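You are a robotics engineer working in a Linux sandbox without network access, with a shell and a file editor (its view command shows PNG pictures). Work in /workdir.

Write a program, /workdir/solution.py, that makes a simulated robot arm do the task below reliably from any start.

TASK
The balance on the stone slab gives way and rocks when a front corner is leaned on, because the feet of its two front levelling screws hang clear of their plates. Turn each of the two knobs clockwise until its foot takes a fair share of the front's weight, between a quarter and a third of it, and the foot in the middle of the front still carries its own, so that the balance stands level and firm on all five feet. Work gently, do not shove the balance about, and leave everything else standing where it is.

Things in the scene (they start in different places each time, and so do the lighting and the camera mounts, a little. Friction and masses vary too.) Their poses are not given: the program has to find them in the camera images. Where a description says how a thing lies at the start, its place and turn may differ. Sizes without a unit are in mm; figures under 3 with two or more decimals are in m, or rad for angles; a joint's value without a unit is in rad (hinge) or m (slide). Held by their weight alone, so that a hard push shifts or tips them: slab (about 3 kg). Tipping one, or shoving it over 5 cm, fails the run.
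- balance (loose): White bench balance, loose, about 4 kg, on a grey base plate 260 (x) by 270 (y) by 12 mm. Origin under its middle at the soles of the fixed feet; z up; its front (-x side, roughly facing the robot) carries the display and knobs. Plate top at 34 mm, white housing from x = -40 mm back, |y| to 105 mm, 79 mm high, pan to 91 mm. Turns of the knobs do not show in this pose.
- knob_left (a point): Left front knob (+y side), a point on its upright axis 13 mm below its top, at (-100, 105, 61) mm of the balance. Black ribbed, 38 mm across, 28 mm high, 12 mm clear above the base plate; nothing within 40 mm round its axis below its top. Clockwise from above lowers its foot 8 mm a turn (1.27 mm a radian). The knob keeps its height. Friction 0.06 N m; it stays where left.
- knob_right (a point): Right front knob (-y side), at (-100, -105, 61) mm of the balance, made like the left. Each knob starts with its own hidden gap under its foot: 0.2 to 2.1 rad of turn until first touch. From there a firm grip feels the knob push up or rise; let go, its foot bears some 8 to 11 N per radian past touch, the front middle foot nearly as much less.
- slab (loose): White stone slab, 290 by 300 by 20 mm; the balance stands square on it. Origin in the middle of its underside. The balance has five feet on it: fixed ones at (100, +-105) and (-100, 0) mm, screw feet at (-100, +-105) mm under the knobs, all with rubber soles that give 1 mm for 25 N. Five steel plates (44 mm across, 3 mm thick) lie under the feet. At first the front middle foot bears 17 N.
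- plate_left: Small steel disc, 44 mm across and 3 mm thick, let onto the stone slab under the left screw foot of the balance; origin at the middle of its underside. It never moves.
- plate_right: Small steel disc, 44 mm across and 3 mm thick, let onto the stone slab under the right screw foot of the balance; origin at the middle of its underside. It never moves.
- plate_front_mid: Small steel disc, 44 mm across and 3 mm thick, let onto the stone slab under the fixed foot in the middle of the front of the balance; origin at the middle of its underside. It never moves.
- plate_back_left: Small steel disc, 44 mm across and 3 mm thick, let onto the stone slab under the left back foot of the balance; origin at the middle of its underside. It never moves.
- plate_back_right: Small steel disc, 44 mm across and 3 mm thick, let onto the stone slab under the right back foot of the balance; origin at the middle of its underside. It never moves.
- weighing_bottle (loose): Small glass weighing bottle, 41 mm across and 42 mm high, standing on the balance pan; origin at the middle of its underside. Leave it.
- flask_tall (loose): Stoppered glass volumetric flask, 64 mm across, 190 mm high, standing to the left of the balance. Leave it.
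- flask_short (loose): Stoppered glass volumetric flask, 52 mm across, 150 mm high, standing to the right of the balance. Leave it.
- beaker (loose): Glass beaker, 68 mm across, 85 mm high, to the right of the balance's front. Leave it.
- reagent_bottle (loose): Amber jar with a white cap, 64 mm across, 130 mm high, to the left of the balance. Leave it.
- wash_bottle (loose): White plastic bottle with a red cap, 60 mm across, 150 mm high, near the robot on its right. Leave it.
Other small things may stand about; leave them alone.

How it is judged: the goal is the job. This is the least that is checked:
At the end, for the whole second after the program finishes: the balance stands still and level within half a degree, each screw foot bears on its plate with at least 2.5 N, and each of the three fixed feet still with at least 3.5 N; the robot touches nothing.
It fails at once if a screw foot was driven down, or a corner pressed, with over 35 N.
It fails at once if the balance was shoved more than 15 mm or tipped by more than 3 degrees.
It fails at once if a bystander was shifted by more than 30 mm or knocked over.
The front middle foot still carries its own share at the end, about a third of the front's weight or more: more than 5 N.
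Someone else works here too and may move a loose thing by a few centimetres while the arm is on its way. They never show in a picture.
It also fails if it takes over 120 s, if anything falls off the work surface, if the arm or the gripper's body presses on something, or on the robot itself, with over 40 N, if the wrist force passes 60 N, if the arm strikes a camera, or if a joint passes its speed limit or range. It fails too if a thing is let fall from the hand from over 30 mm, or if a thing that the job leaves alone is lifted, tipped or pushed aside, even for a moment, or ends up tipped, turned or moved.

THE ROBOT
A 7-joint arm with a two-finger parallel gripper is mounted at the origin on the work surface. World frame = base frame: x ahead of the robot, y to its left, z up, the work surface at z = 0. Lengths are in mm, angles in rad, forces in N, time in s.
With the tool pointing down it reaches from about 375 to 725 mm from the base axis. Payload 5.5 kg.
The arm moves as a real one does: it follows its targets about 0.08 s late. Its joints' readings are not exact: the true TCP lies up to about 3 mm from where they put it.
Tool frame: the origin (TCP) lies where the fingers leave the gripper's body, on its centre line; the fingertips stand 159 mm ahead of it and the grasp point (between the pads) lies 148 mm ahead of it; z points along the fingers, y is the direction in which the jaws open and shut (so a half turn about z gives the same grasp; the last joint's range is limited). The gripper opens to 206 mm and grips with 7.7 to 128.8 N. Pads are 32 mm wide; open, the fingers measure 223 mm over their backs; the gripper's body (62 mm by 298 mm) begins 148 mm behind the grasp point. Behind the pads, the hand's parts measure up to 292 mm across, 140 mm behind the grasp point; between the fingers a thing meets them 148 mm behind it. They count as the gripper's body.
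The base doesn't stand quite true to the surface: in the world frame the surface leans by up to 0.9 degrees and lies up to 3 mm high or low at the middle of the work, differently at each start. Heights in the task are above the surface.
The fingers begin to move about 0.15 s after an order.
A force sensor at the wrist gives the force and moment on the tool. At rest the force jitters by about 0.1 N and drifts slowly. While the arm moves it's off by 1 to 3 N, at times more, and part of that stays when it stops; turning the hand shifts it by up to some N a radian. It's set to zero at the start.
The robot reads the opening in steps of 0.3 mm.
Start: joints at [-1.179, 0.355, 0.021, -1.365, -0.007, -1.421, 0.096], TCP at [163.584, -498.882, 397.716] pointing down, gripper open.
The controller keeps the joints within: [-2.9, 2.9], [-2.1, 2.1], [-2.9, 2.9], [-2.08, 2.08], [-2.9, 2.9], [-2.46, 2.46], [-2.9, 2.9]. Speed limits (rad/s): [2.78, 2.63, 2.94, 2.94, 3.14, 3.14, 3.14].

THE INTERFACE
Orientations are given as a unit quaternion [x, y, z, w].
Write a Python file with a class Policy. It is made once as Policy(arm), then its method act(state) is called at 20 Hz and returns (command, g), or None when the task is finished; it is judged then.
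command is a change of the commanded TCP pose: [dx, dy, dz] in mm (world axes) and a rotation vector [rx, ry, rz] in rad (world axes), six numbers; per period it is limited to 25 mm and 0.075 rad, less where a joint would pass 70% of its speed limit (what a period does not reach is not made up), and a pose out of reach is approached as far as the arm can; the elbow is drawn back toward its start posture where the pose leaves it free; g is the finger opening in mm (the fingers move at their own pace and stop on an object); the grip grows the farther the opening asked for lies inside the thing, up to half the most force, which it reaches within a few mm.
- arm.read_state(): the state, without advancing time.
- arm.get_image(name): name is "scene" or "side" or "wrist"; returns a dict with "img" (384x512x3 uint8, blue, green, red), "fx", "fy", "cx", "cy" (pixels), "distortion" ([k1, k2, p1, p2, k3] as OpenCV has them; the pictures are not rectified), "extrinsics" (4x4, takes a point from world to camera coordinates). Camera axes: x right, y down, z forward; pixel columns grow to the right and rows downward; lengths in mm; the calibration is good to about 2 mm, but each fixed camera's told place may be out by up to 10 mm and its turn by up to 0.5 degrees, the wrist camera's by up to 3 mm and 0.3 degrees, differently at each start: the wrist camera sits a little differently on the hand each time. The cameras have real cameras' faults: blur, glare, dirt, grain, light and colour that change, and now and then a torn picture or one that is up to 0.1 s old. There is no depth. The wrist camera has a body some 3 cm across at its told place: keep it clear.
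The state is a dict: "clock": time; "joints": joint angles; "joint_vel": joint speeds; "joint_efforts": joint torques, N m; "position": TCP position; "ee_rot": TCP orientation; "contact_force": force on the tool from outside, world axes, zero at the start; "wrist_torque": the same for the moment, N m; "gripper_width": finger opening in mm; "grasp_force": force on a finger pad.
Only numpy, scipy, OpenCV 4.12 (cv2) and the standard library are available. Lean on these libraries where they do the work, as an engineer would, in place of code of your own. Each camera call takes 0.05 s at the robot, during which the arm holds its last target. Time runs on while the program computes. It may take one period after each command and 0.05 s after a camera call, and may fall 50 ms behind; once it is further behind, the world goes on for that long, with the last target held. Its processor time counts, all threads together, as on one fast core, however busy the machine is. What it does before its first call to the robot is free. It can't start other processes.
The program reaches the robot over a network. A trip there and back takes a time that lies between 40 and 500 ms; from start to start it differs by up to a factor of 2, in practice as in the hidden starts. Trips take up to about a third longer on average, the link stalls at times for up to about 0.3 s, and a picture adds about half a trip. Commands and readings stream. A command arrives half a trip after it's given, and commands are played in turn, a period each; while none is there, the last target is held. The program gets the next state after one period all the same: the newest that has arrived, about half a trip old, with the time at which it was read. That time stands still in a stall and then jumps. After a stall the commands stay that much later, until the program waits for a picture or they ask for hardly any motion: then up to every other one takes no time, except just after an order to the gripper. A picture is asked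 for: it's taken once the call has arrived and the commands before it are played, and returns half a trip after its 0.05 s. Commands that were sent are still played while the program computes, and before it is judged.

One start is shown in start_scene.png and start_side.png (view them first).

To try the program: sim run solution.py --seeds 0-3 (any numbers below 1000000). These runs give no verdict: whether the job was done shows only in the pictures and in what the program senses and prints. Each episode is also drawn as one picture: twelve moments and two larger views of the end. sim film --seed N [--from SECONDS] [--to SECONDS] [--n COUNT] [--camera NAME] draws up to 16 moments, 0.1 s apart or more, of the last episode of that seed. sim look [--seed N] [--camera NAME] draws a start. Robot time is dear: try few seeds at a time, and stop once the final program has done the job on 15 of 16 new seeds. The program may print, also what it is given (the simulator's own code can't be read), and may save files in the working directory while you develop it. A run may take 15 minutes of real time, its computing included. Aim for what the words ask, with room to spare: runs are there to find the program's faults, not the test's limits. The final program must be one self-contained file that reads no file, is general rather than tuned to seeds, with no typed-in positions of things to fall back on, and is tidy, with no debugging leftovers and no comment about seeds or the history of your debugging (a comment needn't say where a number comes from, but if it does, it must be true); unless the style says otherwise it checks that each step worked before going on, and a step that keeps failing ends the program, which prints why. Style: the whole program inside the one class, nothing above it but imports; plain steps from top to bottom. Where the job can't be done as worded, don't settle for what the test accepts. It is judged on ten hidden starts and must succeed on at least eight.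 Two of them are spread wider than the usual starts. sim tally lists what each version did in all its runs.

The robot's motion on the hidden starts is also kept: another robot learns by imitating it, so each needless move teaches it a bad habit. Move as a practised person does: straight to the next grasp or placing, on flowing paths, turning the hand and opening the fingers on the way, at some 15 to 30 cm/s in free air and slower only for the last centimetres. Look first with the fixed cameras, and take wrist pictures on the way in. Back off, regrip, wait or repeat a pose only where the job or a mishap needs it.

View /workdir/start_scene.png

View /workdir/start_side.png

```bash
cd /workdir; ls -la; sim --help; sim run --help; sim look --help; sim film --help; nproc; python3 -V
```

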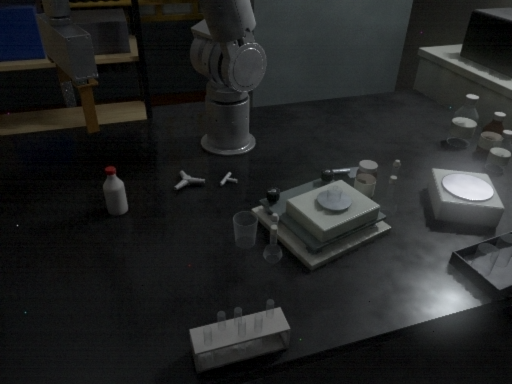

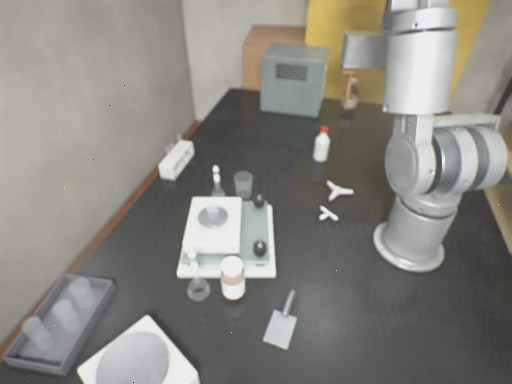

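```text
total 488
drwxr-xr-x  3 agent agent   4096 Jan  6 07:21 .
drwxr-xr-x 23 root  root    4096 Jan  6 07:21 ..
drwxr-xr-x  2 agent agent   4096 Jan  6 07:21 pics
-rw-r--r--  1 agent agent 241039 Jan  1  1970 start_scene.png
-rw-r--r--  1 agent agent 244780 Jan  1  1970 start_side.png
usage: sim [-h] {run,look,film,tally} ...

positional arguments:
  {run,look,film,tally}

options:
  -h, --help            show this help message and exit
usage: sim run [-h] [--seeds SEEDS] [--film] program

positional arguments:
  program

options:
  -h, --help     show this help message and exit
  --seeds SEEDS
  --film
usage: sim look [-h] [--seed SEED] [--camera CAMERA]

options:
  -h, --help       show this help message and exit
  --seed SEED
  --camera CAMERA
usage: sim film [-h] [--seed SEED] [--from START] [--to STOP] [--n N]
                [--camera CAMERA]

options:
  -h, --help       show this help message and exit
  --seed SEED
  --from START
  --to STOP
  --n N
  --camera CAMERA
4
Python 3.13.15
```

```bash
cd /workdir; for s in 0 1 2; do sim look --seed $s; done; sim look --seed 0 --camera wrist; ls -la pics; sim tally; python3 -c "import numpy,scipy,cv2;print(numpy.__version__,scipy.__version__,cv2.__version__)"; pip list 2>/dev/null
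```

```text
picture: /workdir/pics/look_1.png
picture: /workdir/pics/look_2.png
picture: /workdir/pics/look_3.png
picture: /workdir/pics/look_4.png
total 1072
drwxr-xr-x 2 agent agent   4096 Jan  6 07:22 .
drwxr-xr-x 3 agent agent   4096 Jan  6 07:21 ..
-rw-r--r-- 1 agent agent 343819 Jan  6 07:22 look_1.png
-rw-r--r-- 1 agent agent 208775 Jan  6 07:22 look_2.png
-rw-r--r-- 1 agent agent 202353 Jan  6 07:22 look_3.png
-rw-r--r-- 1 agent agent 329611 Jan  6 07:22 look_4.png
no runs yet
2.3.5 1.16.1 4.12.0
```

View /workdir/pics/look_1.png

View /workdir/pics/look_2.png

View /workdir/pics/look_3.png

View /workdir/pics/look_4.png

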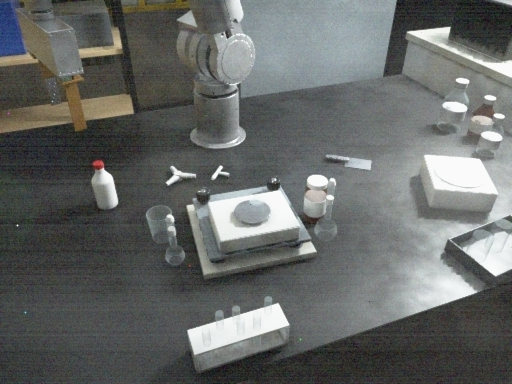

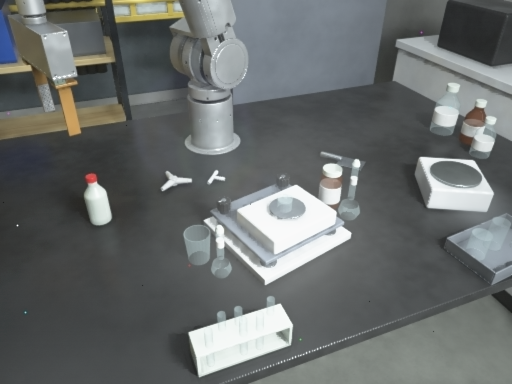

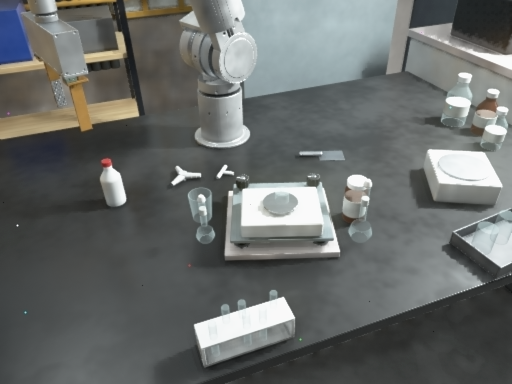

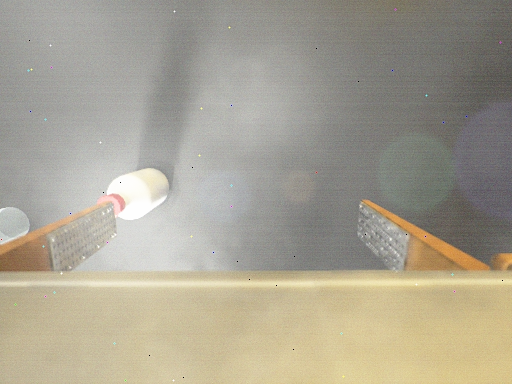

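```bash
mkdir -p /workdir/dev/data; cd /workdir; cat > dev/probe0.py <<'E'
import numpy as np, pickle, time, os
class Policy:
    def __init__(s, arm): s.arm=arm; s.n=0
    def act(s, st):
        print(st)
        out={}
        for c in ('scene','side','wrist'):
            t=s.arm.read_state()['clock']
            out[c]=s.arm.get_image(c)
            print(c,t,s.arm.read_state()['clock'])
        out['state']=st
        pickle.dump(out,open('/workdir/dev/data/start_%d.pkl'%(time.time()*1000%1e9),'wb'))
        np.set_printoptions(precision=3,suppress=True)
        for c in ('scene','side','wrist'):
            print({k:v for k,v in out[c].items() if k not in('img','extrinsics')}); print(np.linalg.inv(out[c]['extrinsics']))
        return None
E
time sim run dev/probe0.py --seeds 0-1; ls dev/data pics
```

```text
seed 0: ran (2.2 s)
  peaks (forces smoothed over 0.04 s; joint_speed as a share of its limit): {'wrist_N': 0.08, 'joint_speed': 0.0}
  printed:
    {'clock': 0.0, 'joints': array([-1.17949911,  0.3551704 ,  0.02126199, -1.36592767, -0.00733249,
           -1.42150909,  0.09550439]), 'joint_vel': array([-7.12796226e-04, -3.03343754e-04, -6.65941537e-04,  4.02405295e-05,
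            4.13587936e-04,  1.09964658e-03,  1.60411187e-04]), 'joint_efforts': array([-3.26136367e-01, -6.31914009e+01, -3.57844870e+00,  3.80262840e+01,
           -2.14893752e+00,  8.98915647e-02,  1.69136913e-02]), 'position': array([ 163.53399981, -498.63932735,  397.30411508]), 'ee_rot': array([ 8.09799808e-01, -5.86706099e-01, -3.67379854e-04, -2.99196760e-04]), 'contact_force': array([0., 0., 0.]), 'wrist_torque': array([-0.00245353, -0.00158704, -0.0036905 ]), 'grasp_force': 0.0, 'gripper_width': 205.73700000000002}
    scene 0.0 0.2083
    side 0.2083 0.5167
    wrist 0.5167 0.825
    {'fx': 428.224, 'fy': 428.224, 'cx': 255.5, 'cy': 191.5, 'distortion': array([0., 0., 0., 0., 0.])}
    [[   0.351    0.543   -0.763 1444.955]
     [   0.936   -0.191    0.294 -392.148]
     [   0.014   -0.818   -0.576  806.931]
     [   0.       0.       0.       1.   ]]
    {'fx': 329.74399999999997, 'fy': 329.74399999999997, 'cx': 255.5, 'cy': 191.5, 'distortion': array([-0.,  0.,  0.,  0.,  0.])}
    [[ -0.965  -0.177   0.196 292.391]
     [ -0.263   0.598  -0.757 823.683]
     [  0.016  -0.782  -0.623 801.828]
     [  0.      0.      0.      1.   ]]
    {'fx': 313.088, 'fy': 312.72800000000007, 'cx': 258.084, 'cy': 191.612, 'distortion': array([-0.055,  0.06 ,  0.   ,  0.001, -0.02 ])}
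    [[  -0.95    -0.306   -0.059  168.073]
     [  -0.311    0.933    0.182 -574.097]
     [  -0.001    0.191   -0.982  495.571]
     [   0.       0.       0.       1.   ]]
seed 1: ran (2.71 s)
  peaks (forces smoothed over 0.04 s; joint_speed as a share of its limit): {'wrist_N': 0.05, 'joint_speed': 0.0}
  printed:
    {'clock': 0.0, 'joints': array([-1.17950698,  0.3551738 ,  0.02125118, -1.36593512, -0.00733498,
           -1.42150089,  0.09549882]), 'joint_vel': array([-6.07866970e-04,  1.27159816e-05,  8.79274371e-04,  3.41920379e-04,
            3.55021813e-04,  9.22023334e-04,  5.37722147e-04]), 'joint_efforts': array([ 6.85142932e-01, -7.28028615e+01, -3.14719488e+00,  2.89315260e+01,
           -2.02850807e+00,  6.86443265e-02,  1.65288473e-02]), 'position': array([ 163.52420671, -498.64160775,  397.30032186]), 'ee_rot': array([ 8.09796285e-01, -5.86710961e-01, -3.70109543e-04, -2.97245545e-04]), 'contact_force': array([0., 0., 0.]), 'wrist_torque': array([ 0.00364182, -0.00833233,  0.0024652 ]), 'grasp_force': 0.0, 'gripper_width': 205.73700000000002}
    scene 0.0 0.3417
    side 0.3417 0.8083
    wrist 0.8083 1.275
    {'fx': 428.224, 'fy': 428.224, 'cx': 255.5, 'cy': 191.5, 'distortion': array([0., 0., 0., 0., 0.])}
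    [[   0.371    0.512   -0.775 1458.689]
     [   0.929   -0.2      0.313 -405.02 ]
     [   0.005   -0.836   -0.549  753.697]
     [   0.       0.       0.       1.   ]]
    {'fx': 329.74399999999997, 'fy': 329.74399999999997, 'cx': 255.5, 'cy': 191.5, 'distortion': array([-0.,  0.,  0.,  0.,  0.])}
    [[ -0.973  -0.143   0.184 301.897]
     [ -0.233   0.606  -0.76  844.925]
     [ -0.003  -0.782  -0.623 808.596]
     [  0.      0.      0.      1.   ]]
    {'fx': 313.088, 'fy': 312.72800000000007, 'cx': 258.084, 'cy': 191.612, 'distortion': array([-0.055,  0.06 ,  0.   ,  0.001, -0.02 ])}
    [[  -0.95    -0.305   -0.059  167.975]
     [  -0.311    0.933    0.183 -573.894]
     [  -0.001    0.192   -0.981  495.208]
     [   0.       0.       0.       1.   ]]
2 run
dev/data:
start_220235960.pkl
start_220236215.pkl

pics:
look_1.png
look_2.png
look_3.png
look_4.png

real	0m9.584s
user	0m0.064s
sys	0m0.012s
```

```bash
cd /workdir; rm dev/data/*; cat > dev/probe0.py <<'E'
import numpy as np, pickle, time, os
class Policy:
    def __init__(s, arm): s.arm=arm; s.n=0
    def act(s, st):
        out={c:s.arm.get_image(c) for c in ('scene','side')}
        out['state']=st
        n='/workdir/dev/data/start_%d.pkl'%(time.time_ns()%10**12)
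        pickle.dump(out,open(n,'wb')); print(n, s.arm.read_state()['clock'])
        return None
E
sim run dev/probe0.py --seeds 0-15 > dev/p0.txt; python3 - <<'E'
import re,os,pickle,cv2,numpy as np
t=open('dev/p0.txt').read()
for s,n,c in re.findall(r'seed (\d+).*?(/workdir/dev/data/start_\d+.pkl) (\S+)',t,re.S):
    os.rename(n,'dev/data/s%02d.pkl'%int(s)); print(s,c)
for cam,sl in (('scene',np.s_[120:320,140:400]),('side',np.s_[130:330,100:360])):
    ims=[cv2.resize(pickle.load(open('dev/data/s%02d.pkl'%i,'rb'))[cam]['img'][sl],None,fx=1.6,fy=1.6,interpolation=cv2.INTER_CUBIC) for i in range(16)]
    cv2.imwrite('dev/%s.png'%cam,np.vstack([np.hstack(ims[i*4:i*4+4]) for i in range(4)]))
E
```

View /workdir/dev/scene.png

View /workdir/dev/side.png

```text
0 0.5167
1 0.8083
2 0.6583
3 0.475
4 0.5417
5 0.7917
6 0.5583
7 0.8167
8 0.8083
9 0.575
10 0.475
11 0.8
12 0.5917
13 0.4833
14 0.4833
15 0.7083
```

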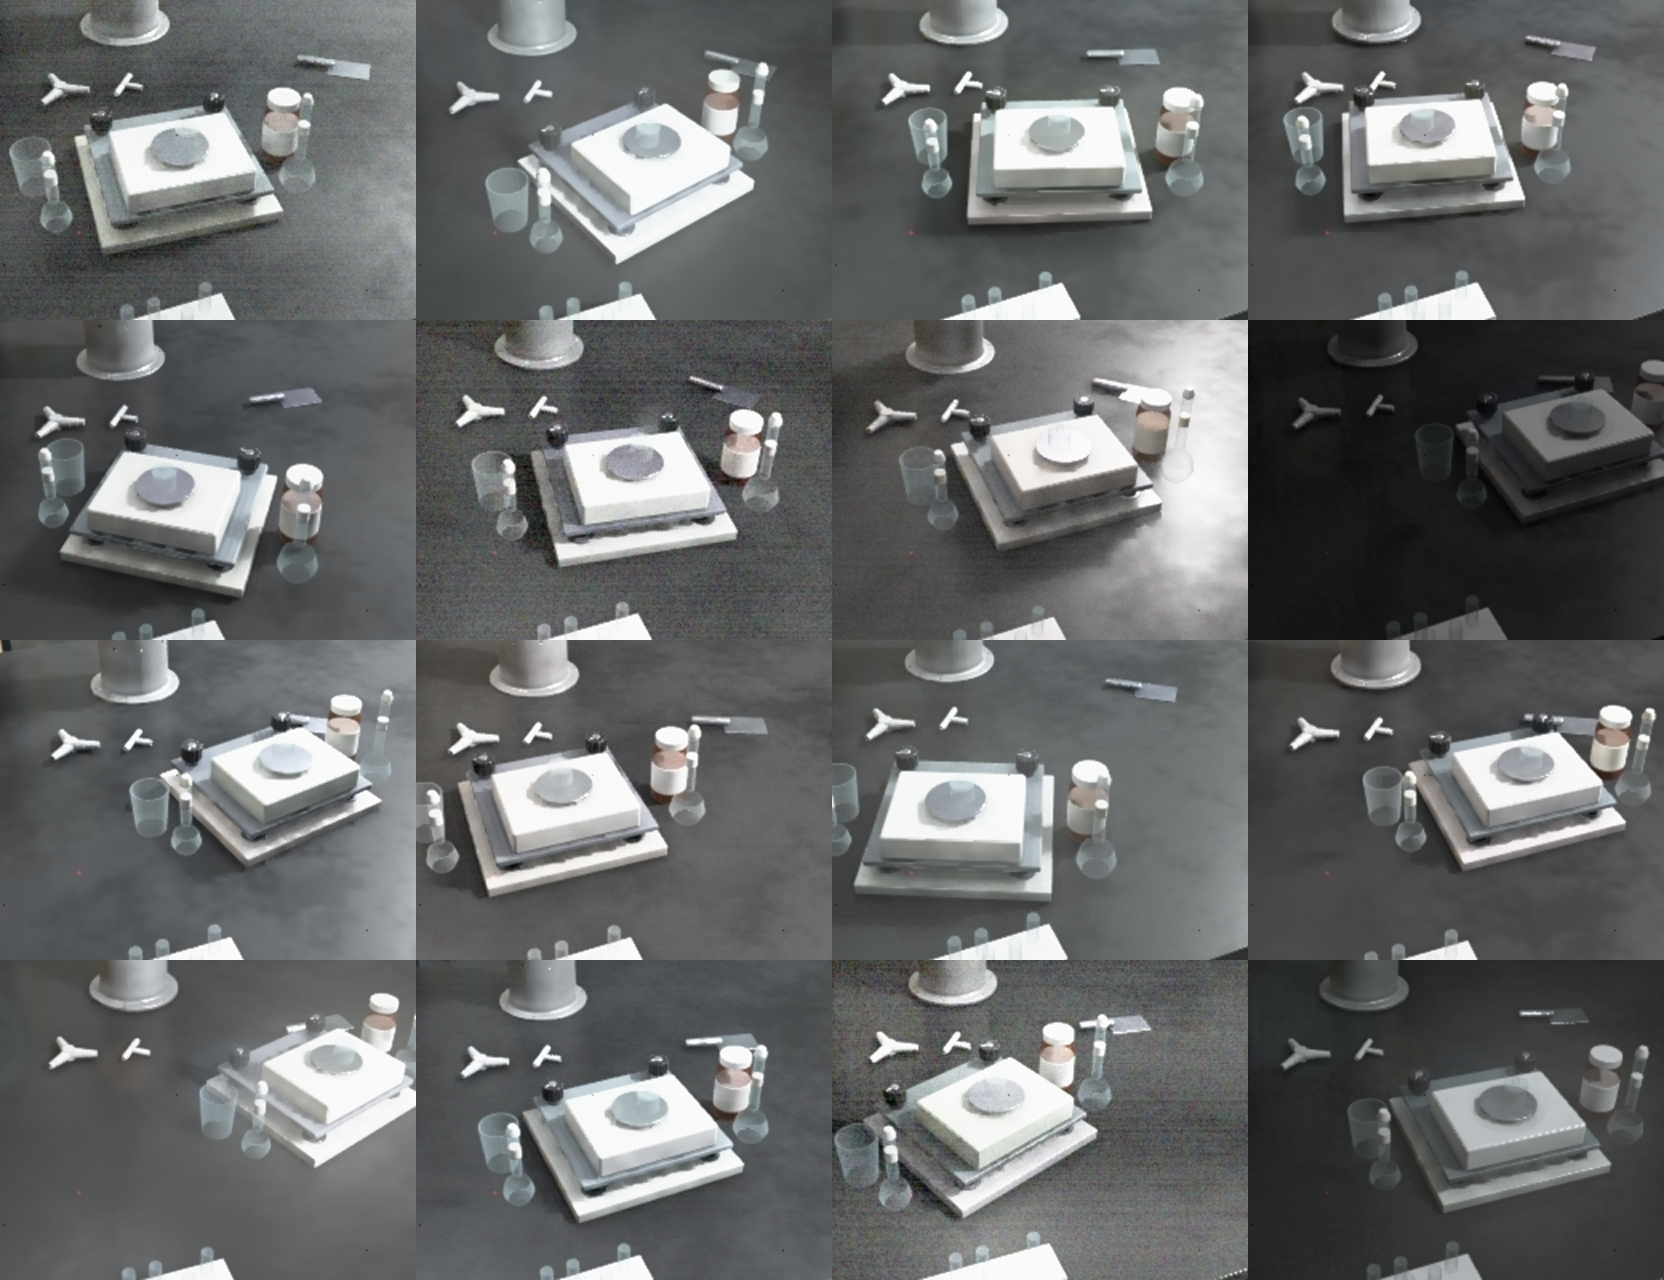

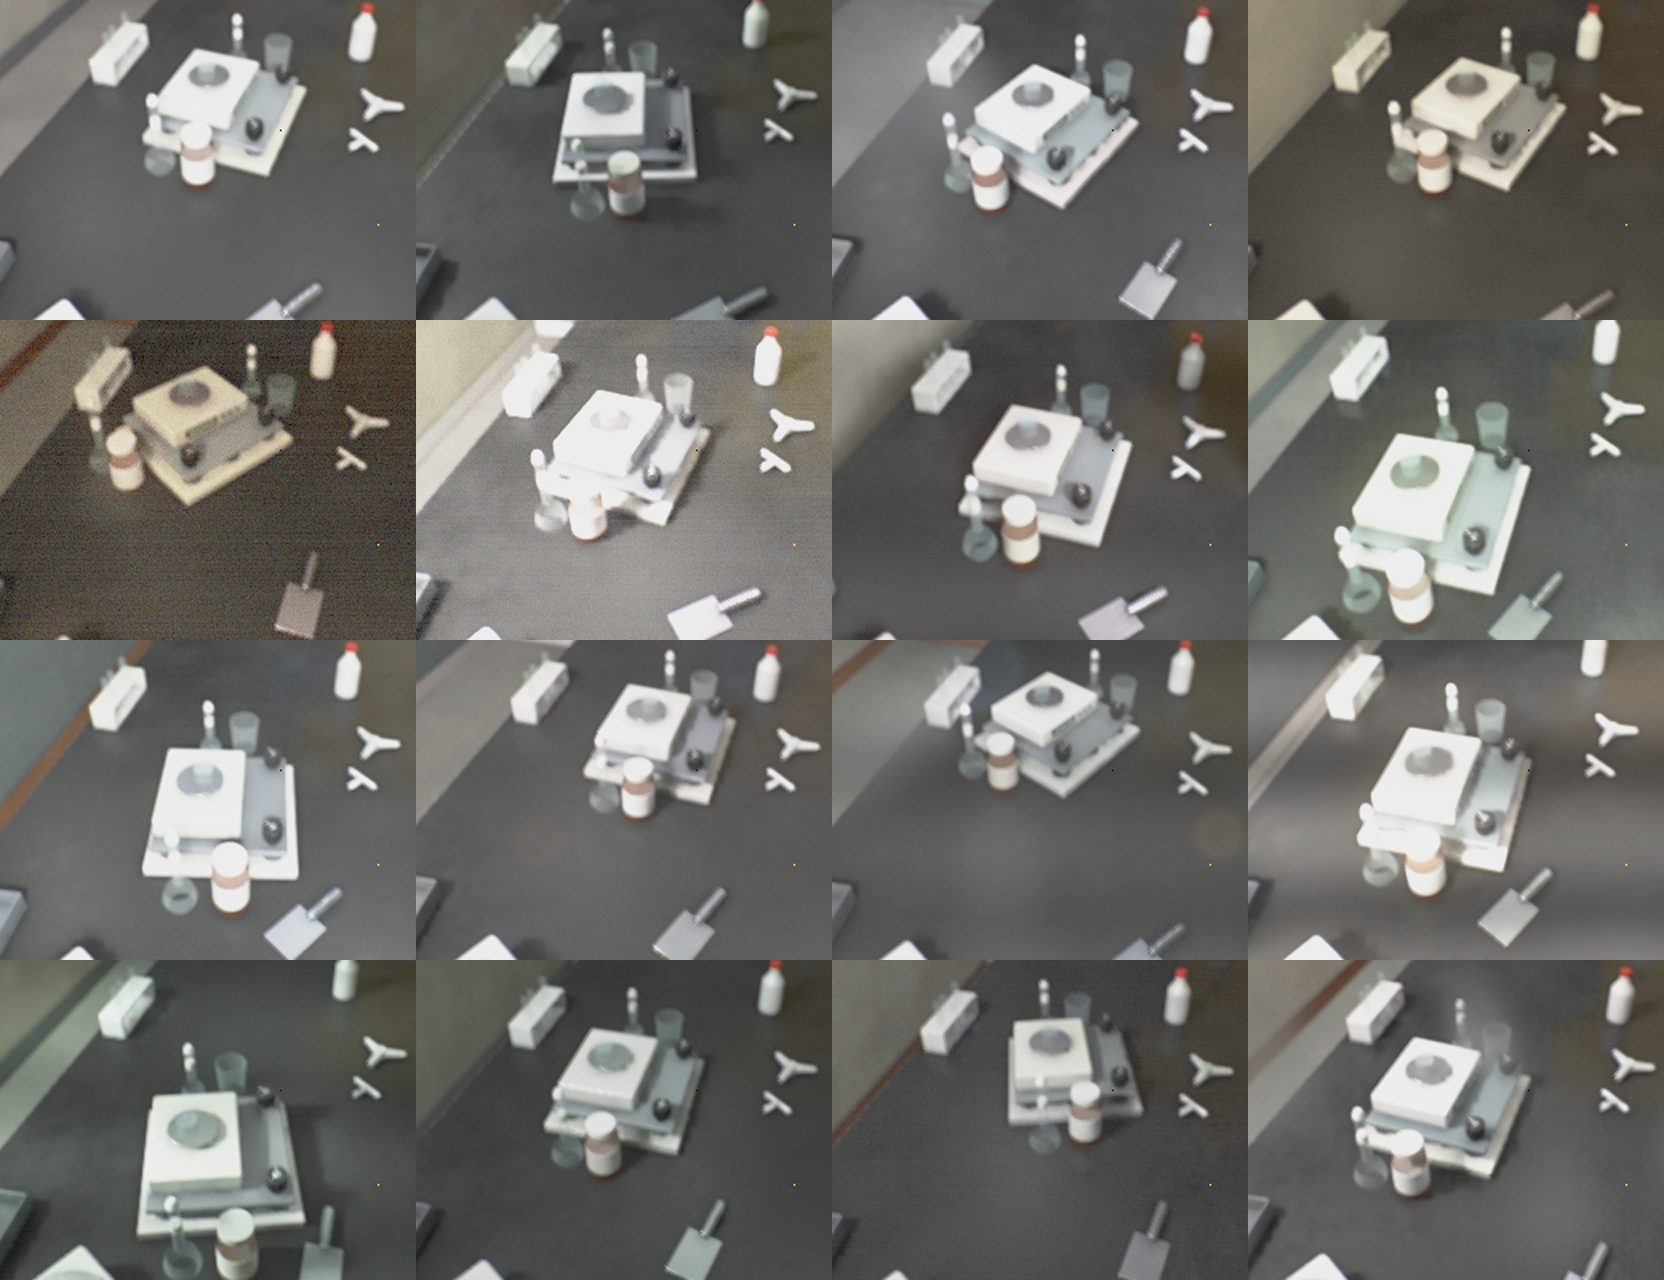

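```bash
cd /workdir; cat > dev/loc.py <<'E'
import numpy as np, cv2, pickle, time
def project(cam,P):
    E=cam['extrinsics']; K=np.array([[cam['fx'],0,cam['cx']],[0,cam['fy'],cam['cy']],[0,0,1]])
    return cv2.projectPoints(np.asarray(P,float).reshape(-1,3),cv2.Rodrigues(E[:3,:3])[0],E[:3,3],K,np.asarray(cam['distortion'],float))[0].reshape(-1,2)
def box(x0,x1,y,z0,z1): return np.array([[a,b,c] for a in(x0,x1) for b in(-y,y) for c in(z0,z1)],float)
def cyl(x,y,r,z0,z1):
    a=np.linspace(0,2*np.pi,24,endpoint=False)
    return np.array([[x+r*np.cos(t),y+r*np.sin(t),z] for t in a for z in(z0,z1)])
PARTS=[(box(-145,145,150,0,20),200),(box(-130,130,135,45,57),110),(box(-40,120,105,57,102),230),(cyl(40,0,45,110,114),130),(cyl(-100,105,19,69,97),30),(cyl(-100,-105,19,69,97),30)]
def place(pose,P):
    c,s=np.cos(pose[2]),np.sin(pose[2]); return P@np.array([[c,s,0],[-s,c,0],[0,0,1]])+[pose[0],pose[1],0]
H=102; CELL=4
def plan(cam,x0,y0,n,cell=CELL):
    X,Y=np.meshgrid(x0+cell*np.arange(n),y0+cell*np.arange(n))
    uv=project(cam,np.c_[X.ravel(),Y.ravel(),np.full(X.size,H)]).reshape(n,n,2).astype(np.float32)
    return cv2.remap(cv2.cvtColor(cam['img'],cv2.COLOR_BGR2GRAY),uv,None,cv2.INTER_LINEAR,borderMode=cv2.BORDER_REPLICATE)
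def templ(cam,pose,half=50):
    eye=np.linalg.inv(cam['extrinsics'])[:3,3]
    T=np.full((2*half+1,)*2,60,np.uint8)
    for P,g in PARTS:
        W=place(pose,P); Q=eye[:2]+(W[:,:2]-eye[:2])*((H-eye[2])/(W[:,2:]-eye[2]))
        q=((Q-pose[:2])/CELL+half)*16
        cv2.fillConvexPoly(T,cv2.convexHull(q.astype(np.int32)),g,cv2.LINE_AA,4)
    return T
def band(a):
    a=a.astype(np.float32); return cv2.GaussianBlur(a,(0,0),1)-cv2.GaussianBlur(a,(0,0),6)
def locate(cams):
    x0,y0,n=50,-560,280
    pl=[band(plan(c,x0,y0,n)) for c in cams]
    pose=np.array([550.,0,0])
    for yaws in (np.radians(np.arange(-60,61,6)),np.radians(np.arange(-6,6.1,1.5))):
        best=(-1,)
        for yaw in pose[2]+yaws:
            sc=[cv2.matchTemplate(p,band(templ(c,np.r_[pose[:2],yaw])),cv2.TM_CCOEFF_NORMED) for c,p in zip(cams,pl)]
            S=sum(cv2.GaussianBlur(s,(0,0),1.5) for s in sc)/len(sc)
            _,v,_,(i,j)=cv2.minMaxLoc(S)
            if v>best[0]: best=(v,np.array([x0+CELL*(i+50),y0+CELL*(j+50),yaw]))
        pose=best[1]
    return best
if __name__=='__main__':
    ims=[]
    for i in range(16):
        d=pickle.load(open('dev/data/s%02d.pkl'%i,'rb')); cams=[d['scene'],d['side']]
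        t=time.time(); v,p=locate(cams); t=time.time()-t
        print(i,round(v,2),p.round(2),round(t,2),[(round(a,2),b.round(2)) for a,b in (locate([c]) for c in cams)])
        if i<8:
          for c in cams:
            g=cv2.cvtColor(plan(c,p[0]-200,p[1]-200,400,1),cv2.COLOR_GRAY2BGR)
            e=cv2.Canny(cv2.resize(templ(c,p),None,fx=4,fy=4,interpolation=cv2.INTER_CUBIC)[2:402,2:402],30,60); g[e>0]=(0,0,255); ims.append(g)
    cv2.imwrite('dev/o.png',np.vstack([np.hstack(ims[i*4:i*4+4]) for i in range(4)]))
E
python3 dev/loc.py
```

View /workdir/dev/o.png

```text
0 0.5 [ 5.74e+02 -6.80e+01 -5.00e-02] 0.41 [(0.5, array([ 5.62e+02, -7.20e+01, -5.00e-02])), (0.61, array([ 5.78e+02, -6.40e+01, -8.00e-02]))]
1 0.38 [6.02e+02 0.00e+00 2.40e-01] 0.31 [(0.4, array([ 6.1e+02, -4.0e+00,  2.4e-01])), (0.55, array([5.94e+02, 1.20e+01, 2.60e-01]))]
2 0.46 [ 5.94e+02  8.00e+00 -3.10e-01] 0.29 [(0.41, array([ 5.86e+02,  8.00e+00, -2.90e-01])), (0.58, array([ 5.98e+02,  1.20e+01, -3.40e-01]))]
3 0.48 [ 5.46e+02 -6.80e+01 -2.40e-01] 0.28 [(0.44, array([ 5.54e+02, -6.80e+01, -2.10e-01])), (0.57, array([ 5.46e+02, -7.60e+01, -2.40e-01]))]
4 0.43 [ 6.02e+02 -7.60e+01 -6.00e-01] 0.29 [(0.47, array([594.  , -76.  ,  -0.63])), (0.55, array([ 6.1e+02, -6.8e+01, -6.0e-01]))]
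5 0.48 [ 5.94e+02 -1.20e+01 -1.30e-01] 0.28 [(0.55, array([ 5.9e+02, -1.2e+01, -1.3e-01])), (0.42, array([ 5.94e+02, -8.00e+00, -1.30e-01]))]
6 0.49 [ 5.54e+02  3.20e+01 -3.00e-02] 0.27 [(0.32, array([ 5.46e+02,  3.20e+01, -3.00e-02])), (0.67, array([ 5.54e+02,  2.80e+01, -3.00e-02]))]
7 0.43 [566. 192.   0.] 0.27 [(0.37, array([550., 200.,   0.])), (0.63, array([570., 188.,   0.]))]
8 0.4 [5.38e+02 9.20e+01 2.10e-01] 0.27 [(0.3, array([5.66e+02, 9.60e+01, 1.80e-01])), (0.63, array([5.38e+02, 9.20e+01, 2.10e-01]))]
9 0.4 [ 554. -104.    0.] 0.28 [(0.48, array([ 5.54e+02, -1.08e+02, -3.00e-02])), (0.52, array([ 5.54e+02, -8.00e+01,  3.00e-02]))]
10 0.49 [ 6.10e+02 -1.44e+02 -4.20e-01] 0.28 [(0.48, array([ 6.18e+02, -1.52e+02, -4.20e-01])), (0.58, array([ 6.06e+02, -1.36e+02, -3.90e-01]))]
11 0.41 [5.74e+02 9.20e+01 3.00e-02] 0.29 [(0.45, array([5.66e+02, 8.80e+01, 3.00e-02])), (0.53, array([5.78e+02, 1.00e+02, 3.00e-02]))]
12 0.35 [5.38e+02 2.04e+02 3.10e-01] 0.27 [(0.37, array([5.50e+02, 1.96e+02, 3.70e-01])), (0.57, array([5.26e+02, 2.24e+02, 3.40e-01]))]
13 0.48 [ 5.98e+02 -1.20e+01  3.00e-02] 0.27 [(0.46, array([ 6.02e+02, -1.20e+01,  3.00e-02])), (0.51, array([ 5.98e+02, -1.20e+01,  5.00e-02]))]
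14 0.42 [ 5.66e+02 -1.08e+02  3.70e-01] 0.28 [(0.35, array([ 5.58e+02, -1.08e+02,  3.70e-01])), (0.56, array([ 5.70e+02, -1.08e+02,  3.40e-01]))]
15 0.46 [ 6.18e+02  5.60e+01 -3.00e-02] 0.28 [(0.49, array([6.26e+02, 4.80e+01, 3.00e-02])), (0.55, array([ 6.14e+02,  6.40e+01, -3.00e-02]))]
```

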